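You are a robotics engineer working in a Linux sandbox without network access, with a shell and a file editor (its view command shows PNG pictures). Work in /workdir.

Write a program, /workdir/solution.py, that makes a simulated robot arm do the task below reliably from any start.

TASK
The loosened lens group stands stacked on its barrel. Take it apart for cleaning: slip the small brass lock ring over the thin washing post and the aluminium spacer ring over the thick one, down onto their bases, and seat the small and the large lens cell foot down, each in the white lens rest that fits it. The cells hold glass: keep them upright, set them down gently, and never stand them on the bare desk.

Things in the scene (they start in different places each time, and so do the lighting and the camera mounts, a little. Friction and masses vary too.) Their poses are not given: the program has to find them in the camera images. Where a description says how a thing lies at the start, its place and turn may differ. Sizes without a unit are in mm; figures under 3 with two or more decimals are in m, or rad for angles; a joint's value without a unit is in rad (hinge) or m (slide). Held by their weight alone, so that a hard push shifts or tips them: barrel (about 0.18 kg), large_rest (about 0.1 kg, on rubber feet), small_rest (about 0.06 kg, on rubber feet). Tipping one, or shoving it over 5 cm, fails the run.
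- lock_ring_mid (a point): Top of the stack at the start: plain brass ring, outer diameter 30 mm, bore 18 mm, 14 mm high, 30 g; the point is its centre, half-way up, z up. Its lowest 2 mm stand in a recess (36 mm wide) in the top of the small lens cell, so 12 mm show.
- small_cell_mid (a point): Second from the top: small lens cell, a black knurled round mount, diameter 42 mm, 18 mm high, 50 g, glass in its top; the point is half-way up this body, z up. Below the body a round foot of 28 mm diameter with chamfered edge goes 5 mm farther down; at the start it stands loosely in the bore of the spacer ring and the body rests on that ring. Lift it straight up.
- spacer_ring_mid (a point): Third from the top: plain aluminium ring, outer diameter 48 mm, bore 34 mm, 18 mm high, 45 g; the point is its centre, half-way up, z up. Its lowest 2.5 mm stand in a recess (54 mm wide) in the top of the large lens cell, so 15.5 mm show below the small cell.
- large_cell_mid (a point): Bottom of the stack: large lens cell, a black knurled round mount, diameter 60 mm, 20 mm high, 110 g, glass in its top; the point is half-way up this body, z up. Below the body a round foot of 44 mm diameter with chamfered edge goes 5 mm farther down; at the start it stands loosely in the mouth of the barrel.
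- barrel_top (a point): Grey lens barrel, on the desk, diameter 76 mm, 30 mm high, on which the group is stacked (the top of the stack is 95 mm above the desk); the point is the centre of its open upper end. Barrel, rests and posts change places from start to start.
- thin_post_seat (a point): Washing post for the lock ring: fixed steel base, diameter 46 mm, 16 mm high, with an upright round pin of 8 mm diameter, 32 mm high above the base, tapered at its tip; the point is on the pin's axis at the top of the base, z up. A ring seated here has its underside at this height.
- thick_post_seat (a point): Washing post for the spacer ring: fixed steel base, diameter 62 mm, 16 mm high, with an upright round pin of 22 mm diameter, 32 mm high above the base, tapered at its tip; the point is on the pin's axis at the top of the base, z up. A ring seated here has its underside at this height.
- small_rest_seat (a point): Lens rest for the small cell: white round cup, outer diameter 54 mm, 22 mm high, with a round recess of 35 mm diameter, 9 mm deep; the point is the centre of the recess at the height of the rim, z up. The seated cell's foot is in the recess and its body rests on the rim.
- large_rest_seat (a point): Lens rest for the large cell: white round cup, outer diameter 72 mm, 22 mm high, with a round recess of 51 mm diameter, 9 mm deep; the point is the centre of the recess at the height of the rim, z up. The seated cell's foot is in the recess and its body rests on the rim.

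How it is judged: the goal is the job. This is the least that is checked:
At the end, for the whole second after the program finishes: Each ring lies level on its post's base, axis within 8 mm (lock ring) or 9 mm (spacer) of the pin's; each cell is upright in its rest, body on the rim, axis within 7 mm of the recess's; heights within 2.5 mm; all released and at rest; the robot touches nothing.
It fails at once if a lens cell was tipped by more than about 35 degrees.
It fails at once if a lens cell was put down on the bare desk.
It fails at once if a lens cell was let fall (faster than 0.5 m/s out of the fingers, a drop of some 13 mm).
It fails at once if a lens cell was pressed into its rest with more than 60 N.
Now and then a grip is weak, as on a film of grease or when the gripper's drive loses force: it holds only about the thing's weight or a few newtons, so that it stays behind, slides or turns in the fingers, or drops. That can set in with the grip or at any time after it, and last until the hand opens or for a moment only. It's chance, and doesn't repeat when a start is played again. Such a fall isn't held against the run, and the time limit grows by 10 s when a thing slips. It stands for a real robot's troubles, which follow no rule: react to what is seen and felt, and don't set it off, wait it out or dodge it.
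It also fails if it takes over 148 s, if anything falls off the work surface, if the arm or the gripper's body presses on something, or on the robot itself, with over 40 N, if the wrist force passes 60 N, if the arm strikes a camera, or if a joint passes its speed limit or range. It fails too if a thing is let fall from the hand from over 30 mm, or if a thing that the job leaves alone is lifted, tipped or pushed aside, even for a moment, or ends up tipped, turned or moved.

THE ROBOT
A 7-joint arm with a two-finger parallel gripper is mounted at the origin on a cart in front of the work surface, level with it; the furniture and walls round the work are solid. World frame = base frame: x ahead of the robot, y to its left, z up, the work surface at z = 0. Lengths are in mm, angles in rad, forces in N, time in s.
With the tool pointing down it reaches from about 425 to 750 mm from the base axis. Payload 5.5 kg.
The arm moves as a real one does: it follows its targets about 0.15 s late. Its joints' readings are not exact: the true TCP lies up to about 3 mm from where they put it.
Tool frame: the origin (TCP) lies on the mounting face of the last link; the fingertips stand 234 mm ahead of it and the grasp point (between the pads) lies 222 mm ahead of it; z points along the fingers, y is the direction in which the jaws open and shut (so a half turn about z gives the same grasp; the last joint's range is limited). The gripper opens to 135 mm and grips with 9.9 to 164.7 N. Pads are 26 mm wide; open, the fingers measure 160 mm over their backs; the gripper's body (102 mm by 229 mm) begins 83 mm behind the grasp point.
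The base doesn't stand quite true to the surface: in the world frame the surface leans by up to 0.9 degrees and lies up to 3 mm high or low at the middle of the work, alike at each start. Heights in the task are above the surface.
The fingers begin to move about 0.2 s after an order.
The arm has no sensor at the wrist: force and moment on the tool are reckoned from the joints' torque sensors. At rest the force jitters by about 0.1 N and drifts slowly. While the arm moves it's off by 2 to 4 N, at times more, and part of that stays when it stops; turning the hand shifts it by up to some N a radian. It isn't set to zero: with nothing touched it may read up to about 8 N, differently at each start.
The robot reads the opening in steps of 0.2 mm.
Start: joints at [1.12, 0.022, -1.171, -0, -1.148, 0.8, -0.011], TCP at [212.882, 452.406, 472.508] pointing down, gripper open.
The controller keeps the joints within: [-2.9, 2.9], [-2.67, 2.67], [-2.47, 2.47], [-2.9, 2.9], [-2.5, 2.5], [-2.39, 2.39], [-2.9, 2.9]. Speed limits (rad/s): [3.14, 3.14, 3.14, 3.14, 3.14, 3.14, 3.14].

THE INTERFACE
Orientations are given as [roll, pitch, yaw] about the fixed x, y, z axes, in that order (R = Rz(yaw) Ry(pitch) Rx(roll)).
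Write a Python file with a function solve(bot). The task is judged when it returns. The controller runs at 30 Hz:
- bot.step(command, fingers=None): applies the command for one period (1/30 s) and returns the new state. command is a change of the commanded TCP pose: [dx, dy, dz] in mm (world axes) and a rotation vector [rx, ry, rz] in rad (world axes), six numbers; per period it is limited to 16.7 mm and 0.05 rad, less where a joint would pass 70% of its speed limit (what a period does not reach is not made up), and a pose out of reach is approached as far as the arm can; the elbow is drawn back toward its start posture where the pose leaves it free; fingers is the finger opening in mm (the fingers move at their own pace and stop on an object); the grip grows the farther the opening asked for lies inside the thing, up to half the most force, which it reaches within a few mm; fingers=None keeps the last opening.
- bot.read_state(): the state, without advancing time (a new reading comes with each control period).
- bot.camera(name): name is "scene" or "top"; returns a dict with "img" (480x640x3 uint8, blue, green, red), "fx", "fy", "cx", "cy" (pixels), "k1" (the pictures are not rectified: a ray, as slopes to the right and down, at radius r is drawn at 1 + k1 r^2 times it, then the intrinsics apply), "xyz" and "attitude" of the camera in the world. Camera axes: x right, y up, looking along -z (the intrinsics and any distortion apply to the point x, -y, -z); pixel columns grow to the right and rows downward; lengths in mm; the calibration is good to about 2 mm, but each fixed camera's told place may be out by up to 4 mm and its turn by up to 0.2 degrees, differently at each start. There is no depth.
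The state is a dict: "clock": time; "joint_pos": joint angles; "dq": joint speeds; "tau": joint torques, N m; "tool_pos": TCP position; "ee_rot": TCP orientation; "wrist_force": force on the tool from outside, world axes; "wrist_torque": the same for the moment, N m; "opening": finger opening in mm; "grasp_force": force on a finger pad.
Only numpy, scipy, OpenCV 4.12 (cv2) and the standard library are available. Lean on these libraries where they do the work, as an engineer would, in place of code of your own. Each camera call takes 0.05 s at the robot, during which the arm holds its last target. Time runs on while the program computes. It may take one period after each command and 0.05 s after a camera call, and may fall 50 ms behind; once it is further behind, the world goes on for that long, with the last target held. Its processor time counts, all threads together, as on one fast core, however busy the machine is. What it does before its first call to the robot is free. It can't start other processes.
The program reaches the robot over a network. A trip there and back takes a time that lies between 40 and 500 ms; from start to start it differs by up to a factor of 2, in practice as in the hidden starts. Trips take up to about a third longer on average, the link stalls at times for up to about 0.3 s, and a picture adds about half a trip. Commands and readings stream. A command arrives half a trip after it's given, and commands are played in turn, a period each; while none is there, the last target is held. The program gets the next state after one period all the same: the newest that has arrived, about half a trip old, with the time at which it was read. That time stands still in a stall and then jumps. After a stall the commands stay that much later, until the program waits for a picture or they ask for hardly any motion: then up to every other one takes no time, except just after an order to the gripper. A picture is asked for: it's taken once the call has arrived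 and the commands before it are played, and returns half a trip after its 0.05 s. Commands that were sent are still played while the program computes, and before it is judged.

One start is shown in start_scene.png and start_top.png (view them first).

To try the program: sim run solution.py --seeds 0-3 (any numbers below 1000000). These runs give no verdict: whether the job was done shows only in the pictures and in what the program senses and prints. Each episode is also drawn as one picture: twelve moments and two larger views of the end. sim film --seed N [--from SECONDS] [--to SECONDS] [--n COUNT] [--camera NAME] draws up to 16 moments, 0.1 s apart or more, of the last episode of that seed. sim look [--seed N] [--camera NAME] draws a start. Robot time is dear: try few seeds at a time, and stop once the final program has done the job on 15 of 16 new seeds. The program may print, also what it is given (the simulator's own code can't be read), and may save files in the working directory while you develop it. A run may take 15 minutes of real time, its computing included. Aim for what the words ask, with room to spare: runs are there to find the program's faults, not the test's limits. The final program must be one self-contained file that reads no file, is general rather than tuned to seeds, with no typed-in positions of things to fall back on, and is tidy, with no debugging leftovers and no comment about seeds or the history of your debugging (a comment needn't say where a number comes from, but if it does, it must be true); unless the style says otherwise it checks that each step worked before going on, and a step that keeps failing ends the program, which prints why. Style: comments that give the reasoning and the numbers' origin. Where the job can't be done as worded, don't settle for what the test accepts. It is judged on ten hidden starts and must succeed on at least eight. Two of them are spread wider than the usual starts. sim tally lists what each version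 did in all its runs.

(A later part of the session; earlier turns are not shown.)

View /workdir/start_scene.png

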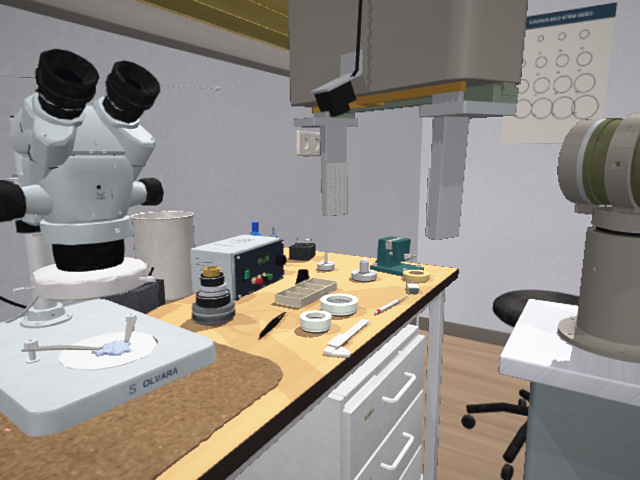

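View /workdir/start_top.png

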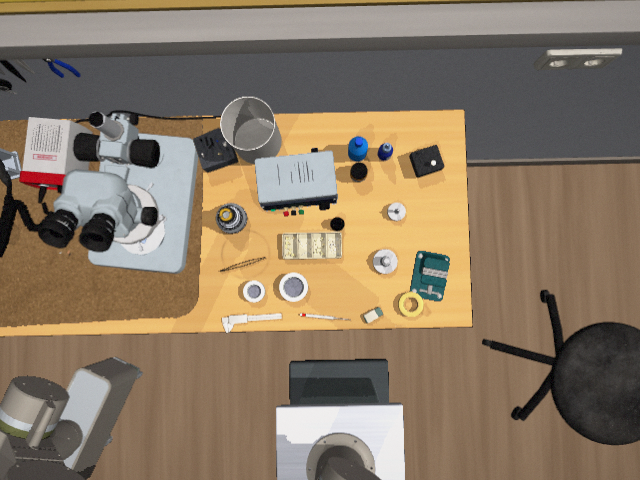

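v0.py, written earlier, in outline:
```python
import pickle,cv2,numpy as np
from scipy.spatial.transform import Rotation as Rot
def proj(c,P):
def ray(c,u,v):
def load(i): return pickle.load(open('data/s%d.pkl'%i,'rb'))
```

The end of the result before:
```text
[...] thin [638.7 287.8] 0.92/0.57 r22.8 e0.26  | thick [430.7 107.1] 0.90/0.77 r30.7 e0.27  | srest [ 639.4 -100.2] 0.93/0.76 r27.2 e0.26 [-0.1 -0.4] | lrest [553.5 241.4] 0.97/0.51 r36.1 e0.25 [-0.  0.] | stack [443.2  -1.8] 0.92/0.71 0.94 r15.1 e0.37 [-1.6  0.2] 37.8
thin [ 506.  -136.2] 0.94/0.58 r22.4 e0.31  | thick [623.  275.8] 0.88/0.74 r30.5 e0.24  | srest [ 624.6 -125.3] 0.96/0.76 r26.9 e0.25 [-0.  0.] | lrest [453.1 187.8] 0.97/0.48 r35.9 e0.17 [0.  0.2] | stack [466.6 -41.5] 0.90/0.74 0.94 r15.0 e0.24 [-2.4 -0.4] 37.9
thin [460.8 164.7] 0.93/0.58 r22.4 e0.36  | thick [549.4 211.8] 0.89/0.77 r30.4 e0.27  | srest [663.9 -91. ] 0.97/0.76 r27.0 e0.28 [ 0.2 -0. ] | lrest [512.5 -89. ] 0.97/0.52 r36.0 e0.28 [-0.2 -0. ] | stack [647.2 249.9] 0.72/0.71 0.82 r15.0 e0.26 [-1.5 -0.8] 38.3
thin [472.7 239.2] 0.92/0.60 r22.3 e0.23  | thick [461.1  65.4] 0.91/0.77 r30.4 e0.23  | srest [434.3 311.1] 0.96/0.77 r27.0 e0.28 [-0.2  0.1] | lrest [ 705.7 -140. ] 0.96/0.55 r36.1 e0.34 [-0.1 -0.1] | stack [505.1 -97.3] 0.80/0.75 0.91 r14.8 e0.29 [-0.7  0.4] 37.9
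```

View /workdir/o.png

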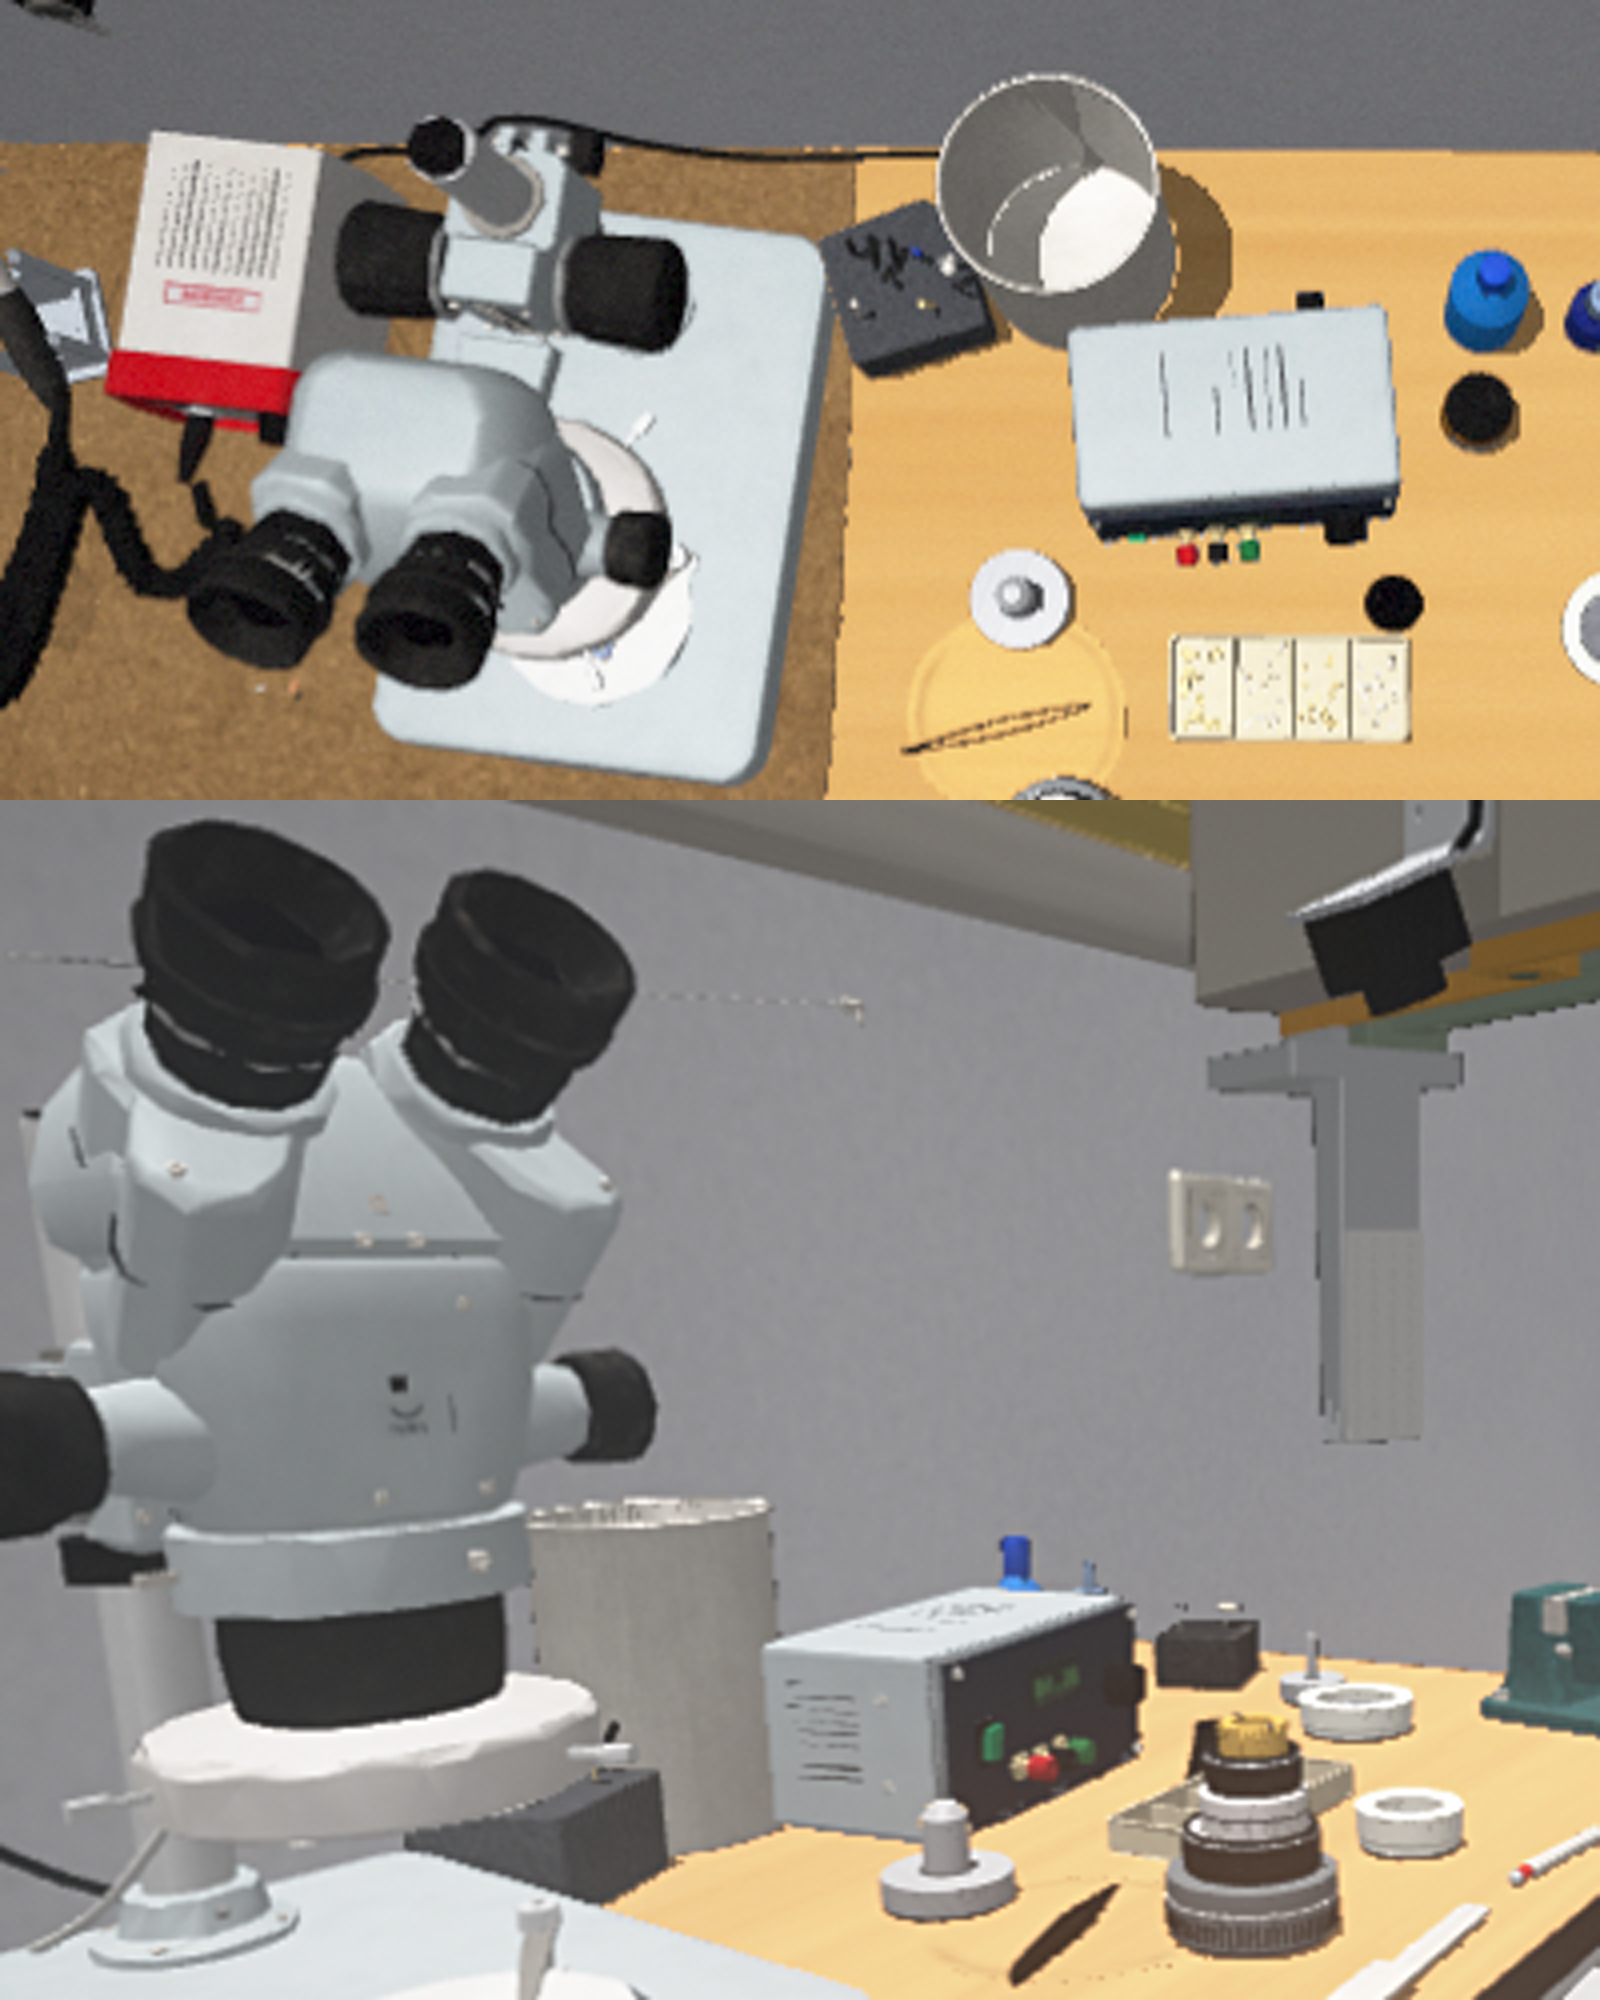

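```bash
cd /workdir; python3 - <<'E'
from v0 import *
d=load(0);t=d['top'][0];s=d['scene'][0]
def tri(n,a,b):
    r1=ray(t,a[0]/4-.38,80+a[1]/4-.38);r2=ray(s,b[0]/4-.38,30+(b[1]-800)/4-.38)
    l=np.linalg.lstsq(np.c_[r1,-r2],s['xyz']-t['xyz'],rcond=None)[0];print(n,(t['xyz']+l[0]*r1).round(),(s['xyz']+l[1]*r2).round())
tri('zoomknob',(668,548),(620,1405));tri('beaker centre',(1048,184),(645,1513));tri('beaker near',(1048,292),(745,1515));tri('eyep',(425,632),(540,935));tri('blue',(1497,270),(1016,1538));tri('ring',(660,580),(540,1685))
E
cat > e1_body.py <<'E'
import pickle
class Arm:
    def __init__(s,bot):
        s.bot=bot; s.st=bot.read_state(); s.p=np.array(s.st['tool_pos']); s.R=Rotation.from_euler('xyz',s.st['ee_rot']); s.log=[]; s.tag=''; s.g=135
    def step(s,d=(0,0,0),r=(0,0,0),g=None):
        if g is not None: s.g=g
        s.st=s.bot.step([*d,*r],g); s.p=s.p+d; s.R=Rotation.from_rotvec(r)*s.R; s.log.append(dict(s.st,cmd=s.p,tag=s.tag,g=s.g))
    def wait(s,t,g=None):
        for i in range(int(t*30)): s.step(g=g if i==0 else None)
    def move(s,p,yaw=None,v=250):
        d=np.array(p)+[0,0,234]-s.p; r=np.zeros(3) if yaw is None else (Rotation.from_euler('xyz',[np.pi,0,np.pi+yaw])*s.R.inv()).as_rotvec()
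        n=int(30*max(.4,np.linalg.norm(d)/v,np.linalg.norm(r)/.85))+1
        for w in np.diff(.5-.5*np.cos(np.linspace(0,np.pi,n+1))): s.step(d*w,r*w)
    def F(s,n=5): return np.mean([l['wrist_force'] for l in s.log[-n:]],0)
def solve(bot):
    o=survey(View([bot.camera('top')])); a=Arm(bot); p=o['thick']; pics=[]
    a.move([420,300,200],0); a.wait(.1,60); a.move([*p,150],0); a.move([*p,62],0,100); a.tag='settle'; a.wait(2,0)
    print(a.p,a.st['tool_pos'],a.st['ee_rot'],a.st['joint_pos'],a.st['opening']); pics.append((bot.camera('scene'),bot.camera('top'),a.st))
    a.tag='down'; f=a.F()
    while a.p[2]>234+38 and a.st['wrist_force'][2]-f[2]<6: a.step((0,0,-4/30))
    a.tag='hold'; a.wait(1); a.tag='up'; a.move([*p,62]); a.wait(1.5,56); a.move([*p,26],v=40); a.wait(1)
    pics.append((bot.camera('scene'),bot.camera('top'),a.st))
    a.tag='close'; f=a.F()
    while a.g>22 and np.linalg.norm(a.st['wrist_force']-f)<1.5: a.step(g=a.g-.2)
    a.tag='hold'; a.wait(1); a.tag='open'; a.wait(1,44)
    for sg in (1,-1):
        a.tag='side'; f=a.F()
        while abs(a.p[1]-p[1])<25 and np.linalg.norm(a.st['wrist_force']-f)<6: a.step((0,sg*5/30,0))
        a.tag='hold'; a.wait(.7); a.tag='back'; a.move([*p,26]); a.wait(.7)
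    a.move([*p,150])
    pickle.dump((a.log,pics,o),open('/workdir/e1.pkl','wb'))
E
cat vis.py e1_body.py > e1.py; sim run e1.py --seeds 5; python3 -c "import matplotlib"
```

```text
zoomknob [616. 383. 238.] [614. 381. 237.]
beaker centre [831. 196. 166.] [827. 192. 164.]
beaker near [768. 195. 169.] [760. 187. 166.]
eyep [561. 448. 389.] [557. 443. 387.]
blue [794. -60. 123.] [788. -65. 122.]
ring [609. 416. 136.] [616. 425. 139.]
seed 5: ran (33.12 s)
  peaks (forces smoothed over 0.04 s; joint_speed as a share of its limit): {'wrist_N': 19.65, 'joint_speed': 0.23}
  printed:
    [536.82335175 284.0923497  296.        ] [537.27715405 283.83356667 296.0962137 ] [-3.14085085e+00  1.67693175e-03  3.14113906e+00] [ 0.47734007  0.32744564 -1.21785695 -0.00143025 -0.9536323   0.64150971
      0.47775865] 0.38
seed 5 drawn, picture: /workdir/pics/film_21_5.png
1 run
Traceback (most recent call last):
  File "<string>", line 1, in <module>
    import matplotlib
ModuleNotFoundError: No module named 'matplotlib'
```

```bash
cd /workdir; python3 - <<'E'
import pickle,numpy as np
np.set_printoptions(precision=2,suppress=True,linewidth=200)
L,p,o=pickle.load(open('e1.pkl','rb'))
for i,l in enumerate(L):
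    near=any(k['tag']=='hold' for k in L[i:i+12]) and not all(k['tag']=='hold' for k in L[i-15:i])
    if i%8==0 or (near and i%2==0): print('%s %.2f'%(l['tag'],l['clock']),l['cmd']-[0,0,234],l['tool_pos']-l['cmd'],l['wrist_force'],l['wrist_torque'],'%.1f %.1f %.1f'%(l['g'],l['opening'],l['grasp_force']),np.sin(l['ee_rot'][:2])*234)
E
```

View /workdir/pics/film_21_5.png

```text
 0.12 [213.16 452.13 237.9 ] [-0.32  0.23  0.06] [-0.22 -1.27 -0.45] [-0.41  0.17 -0.26] 135.0 135.1 0.0 [ 0.01 -0.32]
 0.42 [237.66 434.11 233.41] [-24.8   18.27   4.55] [-0.22 -1.26 -0.48] [-0.41  0.17 -0.25] 135.0 135.1 0.0 [ 0.02 -0.3 ]
 0.68 [292.24 393.96 223.41] [-73.07  54.08  14.62] [-1.2  -2.35  0.22] [-0.82  0.2  -0.52] 135.0 135.1 0.0 [ 0.02 -0.27]
 0.96 [356.06 347.03 211.72] [-94.21  70.77  18.89] [ 0.24 -0.73 -0.24] [-0.37 -0.13 -0.25] 135.0 135.1 0.0 [0.07 0.38]
 1.23 [404.74 311.23 202.8 ] [-82.42  60.73  17.52] [ 1.26 -2.35 -0.65] [-0.74 -0.37 -0.35] 135.0 135.1 0.0 [0.1  0.27]
 1.49 [420. 300. 200.] [-41.09  27.21  10.74] [ 2.12 -2.91  0.08] [-0.78 -0.47 -0.19] 60.0 135.1 0.0 [0.16 0.27]
 1.75 [456.06 295.09 184.57] [-44.39   7.32  17.47] [ 2.23 -3.16  0.15] [-0.78 -0.54 -0.05] 60.0 135.1 0.0 [-0.36 -0.54]
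 1.98 [532.38 284.7  151.9 ] [-111.16   14.74   48.04] [-0.06 -2.72 -0.01] [-0.66 -0.3   0.05] 60.0 129.6 0.0 [-0.12 -0.21]
 2.29 [536.82 284.09 139.71] [-37.74   7.25  28.22] [ 4.43 -2.49  0.82] [-0.96 -1.21  0.23] 60.0 69.9 0.0 [1.53 2.65]
 2.54 [536.82 284.09 103.44] [-0.72  0.86 46.06] [ 2.76 -2.62  0.88] [-0.82 -0.74  0.08] 60.0 60.0 0.0 [0.88 1.65]
 2.83 [536.82 284.09  69.24] [ 0.14  0.68 57.74] [ 2.57 -2.2   0.26] [-0.62 -0.73  0.16] 60.0 60.0 0.0 [0.34 0.62]
settle 3.08 [536.82 284.09  62.  ] [-0.11  0.54 25.05] [ 2.26 -1.7  -1.64] [-0.31 -0.56  0.19] 0.0 60.0 0.0 [0.1  0.15]
settle 3.36 [536.82 284.09  62.  ] [-0.07  0.14  1.9 ] [ 2.03 -2.77 -0.8 ] [-0.81 -0.6   0.02] 0.0 60.0 0.0 [0.08 0.13]
settle 3.62 [536.82 284.09  62.  ] [0.11 0.08 0.77] [ 2.02 -2.86 -0.85] [-0.7  -0.51  0.01] 0.0 34.8 0.0 [0.19 0.32]
settle 3.88 [536.82 284.09  62.  ] [ 0.34 -0.27  0.77] [ 1.86 -3.07 -0.5 ] [-0.81 -0.48 -0.04] 0.0 0.6 0.0 [-0.09  0.53]
settle 4.16 [536.82 284.09  62.  ] [ 0.41 -0.27  0.78] [ 1.89 -3.09 -0.63] [-0.82 -0.49 -0.04] 0.0 0.4 0.0 [-0.06  0.61]
settle 4.42 [536.82 284.09  62.  ] [ 0.43 -0.25  0.27] [ 1.96 -3.22 -0.27] [-0.92 -0.58 -0.01] 0.0 0.4 0.0 [-0.15  0.45]
settle 4.69 [536.82 284.09  62.  ] [ 0.46 -0.26  0.09] [ 2.28 -2.93  0.11] [-0.9  -0.67  0.03] 0.0 0.4 0.0 [-0.17  0.4 ]
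settle 4.95 [536.82 284.09  62.  ] [ 0.44 -0.25  0.08] [ 2.24 -2.94 -0.01] [-0.9  -0.65  0.03] 0.0 0.4 0.0 [-0.18  0.39]
down 5.57 [536.82 284.09  61.07] [ 0.39 -0.29  0.91] [ 2.93 -3.68 -0.83] [-0.92 -0.78  0.07] 0.0 0.4 0.0 [-0.13  0.49]
down 5.84 [536.82 284.09  60.  ] [ 0.5  -0.21  1.97] [ 2.96 -3.85 -0.75] [-1.03 -0.79  0.03] 0.0 0.4 0.0 [-0.04  0.63]
down 6.10 [536.82 284.09  58.93] [ 0.26 -0.34  2.1 ] [ 3.15 -3.29 -0.7 ] [-0.89 -0.88  0.16] 0.0 0.4 0.0 [-0.1   0.52]
down 6.38 [536.82 284.09  57.87] [-0.04 -0.48  2.06] [ 3.17 -3.22 -0.64] [-0.88 -0.89  0.16] 0.0 0.4 0.0 [-0.16  0.4 ]
down 6.63 [536.82 284.09  56.8 ] [-0.05 -0.5   1.74] [ 3.22 -3.15 -0.65] [-0.83 -0.89  0.18] 0.0 0.4 0.0 [-0.26  0.22]
down 6.91 [536.82 284.09  55.73] [-0.31 -0.61  1.22] [ 3.59 -3.43 -0.33] [-0.95 -1.03  0.2 ] 0.0 0.4 0.0 [-0.4  -0.06]
down 7.17 [536.82 284.09  54.67] [ 0.13 -0.41  1.45] [ 2.93 -3.4  -0.65] [-0.91 -0.83  0.12] 0.0 0.4 0.0 [-0.22  0.3 ]
down 7.44 [536.82 284.09  53.6 ] [ 0.23 -0.36  1.48] [ 2.66 -3.68 -0.79] [-0.92 -0.7   0.04] 0.0 0.4 0.0 [-0.18  0.38]
down 7.71 [536.82 284.09  52.53] [0.04 0.03 1.47] [ 2.62 -3.42 -0.95] [-0.85 -0.69  0.04] 0.0 0.4 0.0 [0.13 0.23]
down 7.97 [536.82 284.09  51.47] [0.04 0.03 1.48] [ 2.57 -3.   -1.04] [-0.74 -0.61  0.06] 0.0 0.4 0.0 [0.13 0.23]
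down 8.23 [536.82 284.09  50.4 ] [0.05 0.05 1.49] [ 2.38 -2.84 -0.76] [-0.72 -0.62  0.07] 0.0 0.4 0.0 [0.14 0.24]
down 8.51 [536.82 284.09  49.33] [0.05 0.04 1.51] [ 2.74 -2.54 -0.74] [-0.65 -0.75  0.17] 0.0 0.4 0.0 [0.14 0.24]
down 8.77 [536.82 284.09  48.27] [0.04 0.05 1.5 ] [ 2.78 -2.46 -0.44] [-0.69 -0.77  0.16] 0.0 0.4 0.0 [0.14 0.23]
down 9.04 [536.82 284.09  47.2 ] [-0.17  0.46  1.47] [ 2.45 -2.59 -0.38] [-0.72 -0.7   0.11] 0.0 0.4 0.0 [0.14 0.24]
down 9.11 [536.82 284.09  46.93] [-0.18  0.45  1.44] [ 2.75 -2.38 -0.26] [-0.68 -0.79  0.18] 0.0 0.4 0.0 [0.13 0.23]
down 9.18 [536.82 284.09  46.67] [-0.17  0.46  1.49] [ 2.71 -2.37  1.3 ] [-0.72 -0.81  0.2 ] 0.0 0.4 0.7 [0.14 0.26]
down 9.24 [536.82 284.09  46.4 ] [-0.18  0.47  1.64] [ 2.16 -2.64  4.11] [-0.78 -0.69  0.21] 0.0 0.4 1.9 [0.13 0.24]
down 9.28 [536.82 284.09  46.13] [-0.17  0.46  1.89] [ 1.77 -2.82  5.7 ] [-0.82 -0.59  0.21] 0.0 0.4 2.7 [0.15 0.26]
down 9.28 [536.82 284.09  45.87] [-0.17  0.46  2.16] [ 1.77 -2.82  5.7 ] [-0.82 -0.59  0.21] 0.0 0.4 2.7 [0.15 0.26]
down 9.43 [536.82 284.09  45.6 ] [-0.18  0.46  2.32] [ 0.5  -3.36 11.62] [-0.98 -0.27  0.2 ] 0.0 0.4 5.6 [0.15 0.27]
hold 9.51 [536.82 284.09  45.6 ] [-0.19  0.47  2.3 ] [ 0.19 -3.52 12.69] [-1.   -0.2   0.19] 0.0 0.4 6.1 [0.15 0.27]
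hold 9.57 [536.82 284.09  45.6 ] [-0.18  0.47  2.26] [-0.27 -3.67 15.08] [-1.06 -0.07  0.19] 0.0 0.4 7.3 [0.16 0.28]
hold 9.64 [536.82 284.09  45.6 ] [-0.17  0.45  2.22] [-0.89 -3.95 18.24] [-1.13  0.07  0.2 ] 0.0 0.4 8.8 [0.16 0.29]
hold 9.71 [536.82 284.09  45.6 ] [-0.18  0.47  2.23] [-1.1  -3.95 19.06] [-1.15  0.13  0.21] 0.0 0.4 9.2 [0.17 0.29]
hold 9.77 [536.82 284.09  45.6 ] [-0.18  0.47  2.22] [-1.22 -4.05 19.27] [-1.15  0.16  0.22] 0.0 0.4 9.3 [0.16 0.3 ]
hold 9.82 [536.82 284.09  45.6 ] [-0.18  0.45  2.21] [-1.28 -4.01 19.39] [-1.15  0.16  0.23] 0.0 0.4 9.3 [0.16 0.29]
hold 9.91 [536.82 284.09  45.6 ] [-0.19  0.47  2.2 ] [-1.17 -4.05 19.37] [-1.16  0.17  0.21] 0.0 0.4 9.3 [0.16 0.29]
hold 10.11 [536.82 284.09  45.6 ] [-0.19  0.47  2.21] [-1.19 -4.05 19.35] [-1.16  0.18  0.22] 0.0 0.4 9.4 [0.16 0.29]
hold 10.38 [536.82 284.09  45.6 ] [-0.18  0.47  2.21] [-1.25 -4.17 19.36] [-1.17  0.17  0.21] 0.0 0.4 9.4 [0.16 0.29]
up 10.64 [536.82 284.09  52.81] [-0.18  0.47 -4.99] [-1.3  -4.1  19.32] [-1.16  0.17  0.23] 0.0 0.4 9.4 [0.17 0.3 ]
up 10.91 [536.82 284.09  62.  ] [  0.53   0.84 -12.86] [ 3.54 -2.43 -0.51] [-0.86 -0.93  0.08] 56.0 0.4 0.0 [0.44 0.83]
up 11.17 [536.82 284.09  62.  ] [ 0.17  0.64 -4.75] [ 3.11 -2.37 -0.81] [-0.56 -0.85  0.26] 56.0 0.4 0.0 [-0.21 -0.44]
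up 11.44 [536.82 284.09  62.  ] [ 0.    0.57 -0.48] [ 3.62 -2.17 -1.02] [-0.46 -0.95  0.35] 56.0 47.3 0.0 [0.12 0.2 ]
up 11.71 [536.82 284.09  62.  ] [-0.11  0.48  0.4 ] [ 3.34 -2.03 -0.96] [-0.45 -0.9   0.33] 56.0 56.1 0.0 [0.15 0.28]
up 11.97 [536.82 284.09  62.  ] [-0.17  0.47  0.51] [ 3.16 -2.05 -0.9 ] [-0.45 -0.81  0.27] 56.0 56.1 0.0 [0.14 0.26]
up 12.24 [536.82 284.09  62.  ] [-0.16  0.47  0.53] [ 3.12 -2.13 -1.01] [-0.45 -0.83  0.29] 56.0 56.1 0.0 [0.14 0.25]
up 12.50 [536.82 284.09  60.22] [-0.19  0.48  2.31] [ 3.16 -2.14 -1.09] [-0.44 -0.82  0.28] 56.0 56.1 0.0 [0.13 0.23]
up 12.77 [536.82 284.09  48.01] [-0.18  0.45 14.5 ] [ 3.07 -2.25 -0.95] [-0.46 -0.81  0.27] 56.0 56.1 0.0 [0.13 0.23]
up 13.03 [536.82 284.09  32.78] [-0.4  -0.11 19.47] [ 3.07 -2.69 -0.27] [-0.7  -0.82  0.16] 56.0 56.1 0.0 [0.2  1.09]
up 13.30 [536.82 284.09  26.  ] [-0.22 -0.03  7.57] [ 3.22 -2.98 -0.82] [-0.83 -0.93  0.19] 56.0 56.1 0.0 [-0.13  0.46]
up 13.57 [536.82 284.09  26.  ] [-0.06  0.05  0.93] [ 2.6  -2.93 -1.27] [-0.67 -0.64  0.09] 56.0 56.1 0.0 [-0.18  0.35]
up 13.84 [536.82 284.09  26.  ] [0.01 0.08 0.65] [ 2.88 -3.04 -1.21] [-0.69 -0.69  0.12] 56.0 56.1 0.0 [-0.16  0.4 ]
up 14.10 [536.82 284.09  26.  ] [0.02 0.1  0.6 ] [ 2.73 -3.01 -1.1 ] [-0.73 -0.7   0.11] 56.0 56.1 0.0 [-0.16  0.4 ]
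close 14.72 [536.82 284.09  26.  ] [0.   0.09 0.57] [ 2.77 -3.12 -1.1 ] [-0.71 -0.69  0.11] 55.6 56.1 0.0 [-0.17  0.39]
close 14.99 [536.82 284.09  26.  ] [0.01 0.09 0.57] [ 2.7  -3.   -1.06] [-0.73 -0.68  0.09] 54.0 55.9 0.0 [-0.17  0.4 ]
close 15.25 [536.82 284.09  26.  ] [ 0.27 -0.41  0.54] [ 2.23 -2.86 -1.02] [-0.67 -0.57  0.06] 52.4 54.3 0.0 [-0.17  0.38]
close 15.53 [536.82 284.09  26.  ] [ 0.29 -0.43  0.56] [ 2.3  -2.79 -1.12] [-0.65 -0.58  0.07] 50.8 52.6 0.0 [-0.17  0.39]
close 15.78 [536.82 284.09  26.  ] [ 0.28 -0.42  0.56] [ 2.39 -2.83 -1.11] [-0.65 -0.58  0.07] 49.2 51.7 0.0 [-0.17  0.39]
close 16.05 [536.82 284.09  26.  ] [ 0.29 -0.43  0.54] [ 2.36 -2.8  -1.16] [-0.65 -0.56  0.06] 47.6 50.0 0.0 [-0.17  0.39]
close 16.32 [536.82 284.09  26.  ] [ 0.3  -0.43  0.56] [ 2.39 -2.89 -1.18] [-0.65 -0.58  0.06] 46.0 48.5 0.0 [-0.16  0.4 ]
close 16.58 [536.82 284.09  26.  ] [ 0.28 -0.43  0.55] [ 2.47 -2.86 -1.17] [-0.65 -0.57  0.08] 44.4 46.7 0.0 [-0.17  0.39]
close 16.84 [536.82 284.09  26.  ] [ 0.29 -0.45  0.56] [ 2.37 -2.77 -1.1 ] [-0.65 -0.58  0.07] 42.8 45.2 0.0 [-0.16  0.39]
close 17.12 [536.82 284.09  26.  ] [ 0.29 -0.44  0.54] [ 2.33 -2.87 -1.11] [-0.66 -0.57  0.06] 41.2 43.7 0.0 [-0.16  0.38]
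close 17.39 [536.82 284.09  26.  ] [ 0.3  -0.44  0.56] [ 2.32 -2.78 -1.11] [-0.64 -0.58  0.06] 39.6 42.0 0.0 [-0.16  0.39]
close 17.66 [536.82 284.09  26.  ] [ 0.3  -0.45  0.57] [ 2.37 -2.83 -1.11] [-0.65 -0.57  0.07] 38.0 40.5 0.0 [-0.17  0.4 ]
close 17.92 [536.82 284.09  26.  ] [ 0.3  -0.43  0.56] [ 2.4  -2.85 -1.15] [-0.64 -0.57  0.06] 36.4 38.8 0.0 [-0.17  0.4 ]
close 18.18 [536.82 284.09  26.  ] [ 0.29 -0.45  0.55] [ 2.38 -2.86 -1.22] [-0.64 -0.56  0.06] 34.8 37.2 0.0 [-0.17  0.39]
close 18.46 [536.82 284.09  26.  ] [ 0.29 -0.43  0.57] [ 2.38 -2.79 -1.21] [-0.63 -0.57  0.07] 33.2 35.5 0.0 [-0.17  0.39]
close 18.73 [536.82 284.09  26.  ] [ 0.3  -0.43  0.57] [ 2.38 -2.83 -1.18] [-0.63 -0.56  0.07] 31.6 34.0 0.0 [-0.16  0.4 ]
close 18.99 [536.82 284.09  26.  ] [ 0.29 -0.45  0.55] [ 2.32 -2.93 -1.23] [-0.64 -0.56  0.07] 30.0 32.5 0.0 [-0.16  0.38]
close 19.25 [536.82 284.09  26.  ] [ 0.27 -0.43  0.57] [ 2.31 -2.8  -1.17] [-0.64 -0.56  0.06] 28.4 30.8 0.0 [-0.17  0.39]
close 19.52 [536.82 284.09  26.  ] [ 0.28 -0.44  0.54] [ 2.41 -2.86 -1.15] [-0.65 -0.58  0.07] 26.8 29.3 0.0 [-0.17  0.37]
close 19.79 [536.82 284.09  26.  ] [ 0.28 -0.42  0.56] [ 2.39 -2.84 -1.03] [-0.65 -0.61  0.08] 25.2 27.6 0.0 [-0.16  0.39]
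close 19.86 [536.82 284.09  26.  ] [ 0.28 -0.43  0.56] [ 2.37 -2.89 -1.1 ] [-0.66 -0.59  0.08] 24.8 27.2 0.0 [-0.16  0.39]
close 19.93 [536.82 284.09  26.  ] [ 0.29 -0.43  0.57] [ 2.44 -2.82 -1.08] [-0.66 -0.58  0.08] 24.4 26.8 0.0 [-0.16  0.39]
close 19.99 [536.82 284.09  26.  ] [ 0.28 -0.42  0.55] [ 2.43 -2.91 -1.04] [-0.67 -0.59  0.07] 24.0 26.4 0.0 [-0.16  0.39]
close 20.05 [536.82 284.09  26.  ] [ 0.3  -0.43  0.57] [ 2.37 -2.82 -1.02] [-0.66 -0.6   0.07] 23.6 26.0 0.0 [-0.17  0.4 ]
close 20.12 [536.82 284.09  26.  ] [ 0.29 -0.44  0.56] [ 2.36 -2.52 -1.08] [-0.59 -0.59  0.07] 23.2 25.7 0.1 [-0.16  0.39]
hold 20.19 [536.82 284.09  26.  ] [ 0.31 -0.4   0.59] [ 2.11  0.94 -1.32] [ 0.24 -0.56  0.09] 23.0 25.3 1.8 [-0.14  0.42]
hold 20.26 [536.82 284.09  26.  ] [ 0.31 -0.32  0.57] [ 0.36  4.64 -2.02] [ 1.13 -0.12  0.09] 23.0 24.9 3.7 [-0.1   0.42]
hold 20.32 [536.82 284.09  26.  ] [ 0.33 -0.25  0.58] [-1.86  8.87 -2.8 ] [2.17 0.47 0.08] 23.0 24.5 5.8 [-0.06  0.45]
hold 20.39 [536.82 284.09  26.  ] [ 0.32 -0.15  0.6 ] [-0.65  8.64 -3.1 ] [2.13 0.12 0.05] 23.0 24.1 5.8 [0.03 0.45]
hold 20.45 [536.82 284.09  26.  ] [ 0.32 -0.07  0.55] [-2.87  9.33 -2.58] [2.27 0.69 0.09] 23.0 23.8 6.1 [0.1  0.47]
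hold 20.52 [536.82 284.09  26.  ] [0.29 0.06 0.58] [-0.9  10.67 -3.48] [2.59 0.2  0.1 ] 23.0 23.4 6.7 [0.19 0.47]
hold 20.59 [536.82 284.09  26.  ] [0.31 0.07 0.58] [-0.14 11.14 -3.64] [2.72 0.01 0.12] 23.0 23.2 7.0 [0.22 0.47]
hold 20.66 [536.82 284.09  26.  ] [0.3  0.11 0.57] [-2.6   9.99 -3.43] [2.45 0.59 0.12] 23.0 23.2 6.5 [0.23 0.47]
hold 20.86 [536.82 284.09  26.  ] [0.3  0.11 0.54] [-2.5  10.03 -3.46] [2.42 0.58 0.12] 23.0 23.2 6.5 [0.23 0.46]
hold 21.12 [536.82 284.09  26.  ] [0.32 0.11 0.57] [-2.51 10.06 -3.42] [2.41 0.57 0.12] 23.0 23.2 6.5 [0.24 0.48]
open 21.39 [536.82 284.09  26.  ] [0.32 0.11 0.59] [-2.36  9.99 -3.38] [2.42 0.55 0.11] 44.0 23.2 6.5 [0.24 0.48]
open 21.65 [536.82 284.09  26.  ] [ 0.4  -0.12  0.58] [ 2.57 -3.22 -0.9 ] [-0.84 -0.72  0.09] 44.0 42.8 0.0 [0.16 0.49]
open 21.92 [536.82 284.09  26.  ] [ 0.42 -0.09  0.61] [ 2.88 -2.97 -0.78] [-0.74 -0.77  0.14] 44.0 44.1 0.0 [0.18 0.51]
side 22.19 [536.82 284.26  26.  ] [ 0.41 -0.29  0.58] [ 2.91 -2.99 -0.8 ] [-0.76 -0.78  0.14] 44.0 44.1 0.0 [0.16 0.5 ]
side 22.45 [536.82 285.59  26.  ] [ 0.41 -1.62  0.58] [ 2.93 -2.92 -0.79] [-0.76 -0.8   0.14] 44.0 44.1 0.0 [0.17 0.5 ]
side 22.72 [536.82 286.93  26.  ] [ 0.37 -2.96 -0.85] [ 2.67 -2.56 -0.77] [-0.63 -0.71  0.16] 44.0 44.1 0.0 [-0.08  0.01]
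side 22.98 [536.82 288.26  26.  ] [-0.14 -2.64 -1.73] [ 2.69 -2.59 -0.76] [-0.65 -0.73  0.15] 44.0 44.1 0.0 [-0.13 -0.07]
side 23.26 [536.82 289.59  26.  ] [ 0.18 -1.29 -0.12] [ 2.59 -2.87 -0.59] [-0.77 -0.72  0.1 ] 44.0 44.1 0.0 [0.26 0.67]
side 23.52 [536.82 290.93  26.  ] [ 0.13 -1.21  0.43] [ 2.27 -2.77 -0.19] [-0.8  -0.64  0.05] 44.0 44.1 0.0 [0.17 0.49]
side 23.79 [536.82 292.26  26.  ] [-0.04 -1.33  0.48] [ 2.25 -3.42 -0.45] [-0.95 -0.64  0.  ] 44.0 44.1 0.0 [0.05 0.27]
side 24.06 [536.82 293.59  26.  ] [ 0.04 -1.29  0.54] [ 2.16 -3.74 -0.6 ] [-1.04 -0.57 -0.09] 44.0 44.1 0.0 [0.08 0.32]
side 24.32 [536.82 294.93  26.  ] [ 0.02 -1.34  0.55] [ 1.99 -3.96 -0.45] [-1.12 -0.54 -0.13] 44.0 44.1 0.0 [0.07 0.3 ]
side 24.59 [536.82 296.26  26.  ] [ 0.02 -1.31  0.55] [ 1.81 -3.67 -0.95] [-0.94 -0.43 -0.12] 44.0 44.1 0.0 [0.06 0.29]
side 24.66 [536.82 296.59  26.  ] [-0.02 -1.3   0.51] [ 1.79 -3.65 -0.86] [-0.96 -0.44 -0.13] 44.0 44.1 0.0 [0.06 0.27]
side 24.73 [536.82 296.93  26.  ] [-0.01 -1.31  0.55] [ 1.83 -3.79 -0.74] [-0.98 -0.46 -0.12] 44.0 44.1 0.0 [0.06 0.28]
side 24.79 [536.82 297.26  26.  ] [-0.01 -1.32  0.55] [ 2.1  -3.52 -0.86] [-0.9  -0.51 -0.06] 44.0 44.1 0.0 [0.06 0.27]
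side 24.86 [536.82 297.59  26.  ] [-0.02 -1.36  0.53] [ 2.95 -5.89 -0.78] [-1.49 -0.76 -0.02] 44.0 44.1 1.1 [0.04 0.25]
side 24.93 [536.82 297.93  26.  ] [ 0.04 -1.58  0.53] [ 3.73 -7.84 -0.62] [-1.99 -0.91 -0.02] 44.0 44.1 2.1 [-0.   0.2]
side 24.99 [536.82 298.26  26.  ] [ 0.08 -1.83  0.5 ] [  4.34 -10.19  -0.11] [-2.57 -1.06 -0.01] 44.0 44.1 3.2 [-0.05  0.14]
hold 25.05 [536.82 298.26  26.  ] [ 0.12 -1.75  0.51] [  4.96 -11.58   0.23] [-2.96 -1.24  0.04] 44.0 44.1 4.0 [-0.09  0.08]
hold 25.12 [536.82 298.26  26.  ] [ 0.2  -1.65  0.5 ] [  5.73 -13.87   0.76] [-3.51 -1.44  0.07] 44.0 44.1 5.0 [-0.14  0.03]
hold 25.19 [536.82 298.26  26.  ] [ 0.24 -1.56  0.51] [  4.59 -12.32   0.71] [-3.13 -1.16  0.06] 44.0 44.1 4.3 [-0.26  0.01]
hold 25.26 [536.82 298.26  26.  ] [ 0.24 -1.45  0.49] [  4.79 -13.17   0.77] [-3.36 -1.19  0.04] 44.0 44.1 4.7 [-0.37  0.  ]
hold 25.32 [536.82 298.26  26.  ] [ 0.27 -1.4   0.48] [  4.67 -13.44   0.81] [-3.39 -1.15  0.04] 44.0 44.1 4.9 [-0.4 -0. ]
hold 25.38 [536.82 298.26  26.  ] [ 0.27 -1.4   0.46] [  4.74 -13.49   0.81] [-3.4  -1.16  0.04] 44.0 44.1 4.9 [-0.42 -0.02]
hold 25.46 [536.82 298.26  26.  ] [ 0.26 -1.38  0.48] [  4.58 -13.46   0.86] [-3.42 -1.14  0.04] 44.0 44.1 4.9 [-0.41 -0.02]
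hold 25.65 [536.82 298.26  26.  ] [ 0.27 -1.4   0.43] [  4.56 -13.49   0.8 ] [-3.43 -1.14  0.03] 44.0 44.1 4.9 [-0.43 -0.03]
back 25.93 [536.82 290.32  26.  ] [0.28 6.53 0.46] [  4.55 -13.47   0.93] [-3.43 -1.12  0.02] 44.0 44.1 4.9 [-0.42 -0.03]
back 26.19 [536.82 284.09  26.  ] [ 0.31  8.35 -0.32] [ 2.54 -3.2  -0.21] [-0.94 -0.78  0.06] 44.0 44.1 0.0 [-0.64 -0.56]
back 26.45 [536.82 284.09  26.  ] [0.16 1.3  0.28] [ 3.32 -2.37 -0.91] [-0.53 -0.89  0.3 ] 44.0 44.1 0.0 [-0.3   0.08]
back 26.73 [536.82 284.09  26.  ] [0.18 0.05 0.58] [ 3.08 -1.93 -0.42] [-0.48 -0.88  0.3 ] 44.0 44.1 0.0 [-0.17  0.34]
side 26.99 [536.82 283.26  26.  ] [0.15 0.7  0.59] [ 3.02 -1.58 -0.49] [-0.4  -0.86  0.31] 44.0 44.1 0.0 [-0.14  0.38]
side 27.25 [536.82 281.93  26.  ] [0.12 1.05 0.55] [ 2.84 -1.99 -0.47] [-0.5  -0.82  0.27] 44.0 44.1 0.0 [-0.15  0.37]
side 27.45 [536.82 280.59  26.  ] [0.14 1.4  0.57] [ 2.79 -1.84 -0.42] [-0.48 -0.78  0.25] 44.0 44.1 0.0 [-0.14  0.39]
side 27.79 [536.82 279.26  26.  ] [0.13 1.66 0.56] [ 2.68 -1.84 -0.41] [-0.49 -0.76  0.23] 44.0 44.1 0.0 [-0.14  0.39]
side 28.06 [536.82 277.93  26.  ] [0.12 1.85 0.58] [ 2.45 -2.02 -0.36] [-0.53 -0.71  0.18] 44.0 44.1 0.0 [-0.14  0.38]
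side 28.32 [536.82 276.59  26.  ] [0.13 1.85 0.57] [ 2.78 -2.1  -1.  ] [-0.45 -0.72  0.22] 44.0 44.1 0.0 [-0.15  0.38]
side 28.59 [536.82 275.26  26.  ] [0.11 1.85 0.54] [ 2.48 -1.94 -0.14] [-0.55 -0.74  0.19] 44.0 44.1 0.0 [-0.15  0.37]
side 28.85 [536.82 273.93  26.  ] [0.14 1.88 0.57] [ 2.56 -2.22 -0.22] [-0.65 -0.71  0.14] 44.0 44.1 0.0 [-0.14  0.38]
side 29.06 [536.82 272.93  26.  ] [0.13 1.85 0.57] [ 2.33 -2.29 -0.36] [-0.59 -0.64  0.12] 44.0 44.1 0.0 [-0.15  0.39]
side 29.12 [536.82 272.59  26.  ] [0.11 1.86 0.57] [ 2.37 -1.95 -0.52] [-0.44 -0.62  0.15] 44.0 44.1 0.2 [-0.15  0.39]
side 29.19 [536.82 272.26  26.  ] [0.02 2.11 0.55] [ 2.23 -2.14 -0.33] [-0.6  -0.67  0.13] 44.0 44.1 0.0 [0.07 0.3 ]
side 29.26 [536.82 271.93  26.  ] [-0.05  2.23  0.54] [ 2.63 -1.48 -0.17] [-0.4  -0.8   0.18] 44.0 44.1 0.4 [0.15 0.25]
side 29.32 [536.82 271.59  26.  ] [-0.06  2.4   0.54] [ 1.56  1.74 -0.61] [ 0.35 -0.5   0.21] 44.0 44.1 1.9 [0.2 0.3]
side 29.39 [536.82 271.26  26.  ] [-0.11  2.67  0.57] [ 0.83  3.79 -1.19] [ 0.83 -0.32  0.18] 44.0 44.1 2.9 [0.25 0.37]
hold 29.45 [536.82 271.26  26.  ] [-0.15  2.6   0.57] [ 1.69  3.06 -1.58] [ 0.66 -0.52  0.17] 44.0 44.1 2.5 [0.33 0.4 ]
hold 29.52 [536.82 271.26  26.  ] [-0.16  2.42  0.53] [ 1.65  4.22 -2.  ] [ 0.94 -0.49  0.15] 44.0 44.1 3.2 [0.47 0.4 ]
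hold 29.59 [536.82 271.26  26.  ] [-0.19  2.28  0.51] [ 1.43  5.29 -2.27] [ 1.19 -0.45  0.12] 44.0 44.1 3.8 [0.57 0.42]
hold 29.66 [536.82 271.26  26.  ] [-0.22  2.21  0.55] [ 1.29  6.42 -2.7 ] [ 1.44 -0.42  0.13] 44.0 44.1 4.3 [0.68 0.47]
hold 29.73 [536.82 271.26  26.  ] [-0.23  2.08  0.54] [ 1.16  7.09 -2.94] [ 1.6  -0.39  0.09] 44.0 44.1 4.8 [0.77 0.51]
hold 29.79 [536.82 271.26  26.  ] [-0.25  2.    0.53] [ 1.15  7.52 -3.12] [ 1.67 -0.38  0.08] 44.0 44.1 4.9 [0.82 0.51]
hold 29.86 [536.82 271.26  26.  ] [-0.27  1.97  0.52] [ 1.25  7.56 -3.19] [ 1.68 -0.39  0.07] 44.0 44.1 4.9 [0.84 0.52]
hold 29.92 [536.82 271.26  26.  ] [-0.27  1.97  0.54] [ 1.3   7.65 -3.22] [ 1.68 -0.4   0.06] 44.0 44.1 5.0 [0.85 0.54]
back 30.18 [536.82 272.87  26.  ] [-0.26  0.36  0.56] [ 1.45  7.61 -3.24] [ 1.69 -0.45  0.08] 44.0 44.1 5.0 [0.86 0.56]
back 30.44 [536.82 283.36  26.  ] [ -0.29 -10.11   0.52] [ 2.    6.68 -3.12] [ 1.57 -0.54  0.08] 44.0 44.1 4.9 [0.84 0.54]
back 30.72 [536.82 284.09  26.  ] [-0.56 -2.9   1.21] [ 2.27 -1.99 -0.63] [-0.53 -0.59  0.12] 44.0 44.1 0.0 [0.84 0.6 ]
back 30.98 [536.82 284.09  26.  ] [-0.4   0.14  0.6 ] [ 2.68 -2.39 -1.29] [-0.5  -0.64  0.17] 44.0 44.1 0.0 [0.61 0.16]
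back 31.26 [536.82 284.09  27.35] [-0.38  0.7  -0.88] [ 2.39 -1.88 -0.81] [-0.5  -0.67  0.17] 44.0 44.1 0.0 [0.54 0.05]
back 31.52 [536.82 284.09 107.16] [  1.04   0.72 -74.94] [ 3.52 -2.26 -3.05] [-0.63 -0.81  0.12] 44.0 44.1 0.0 [-0.05  0.05]
```

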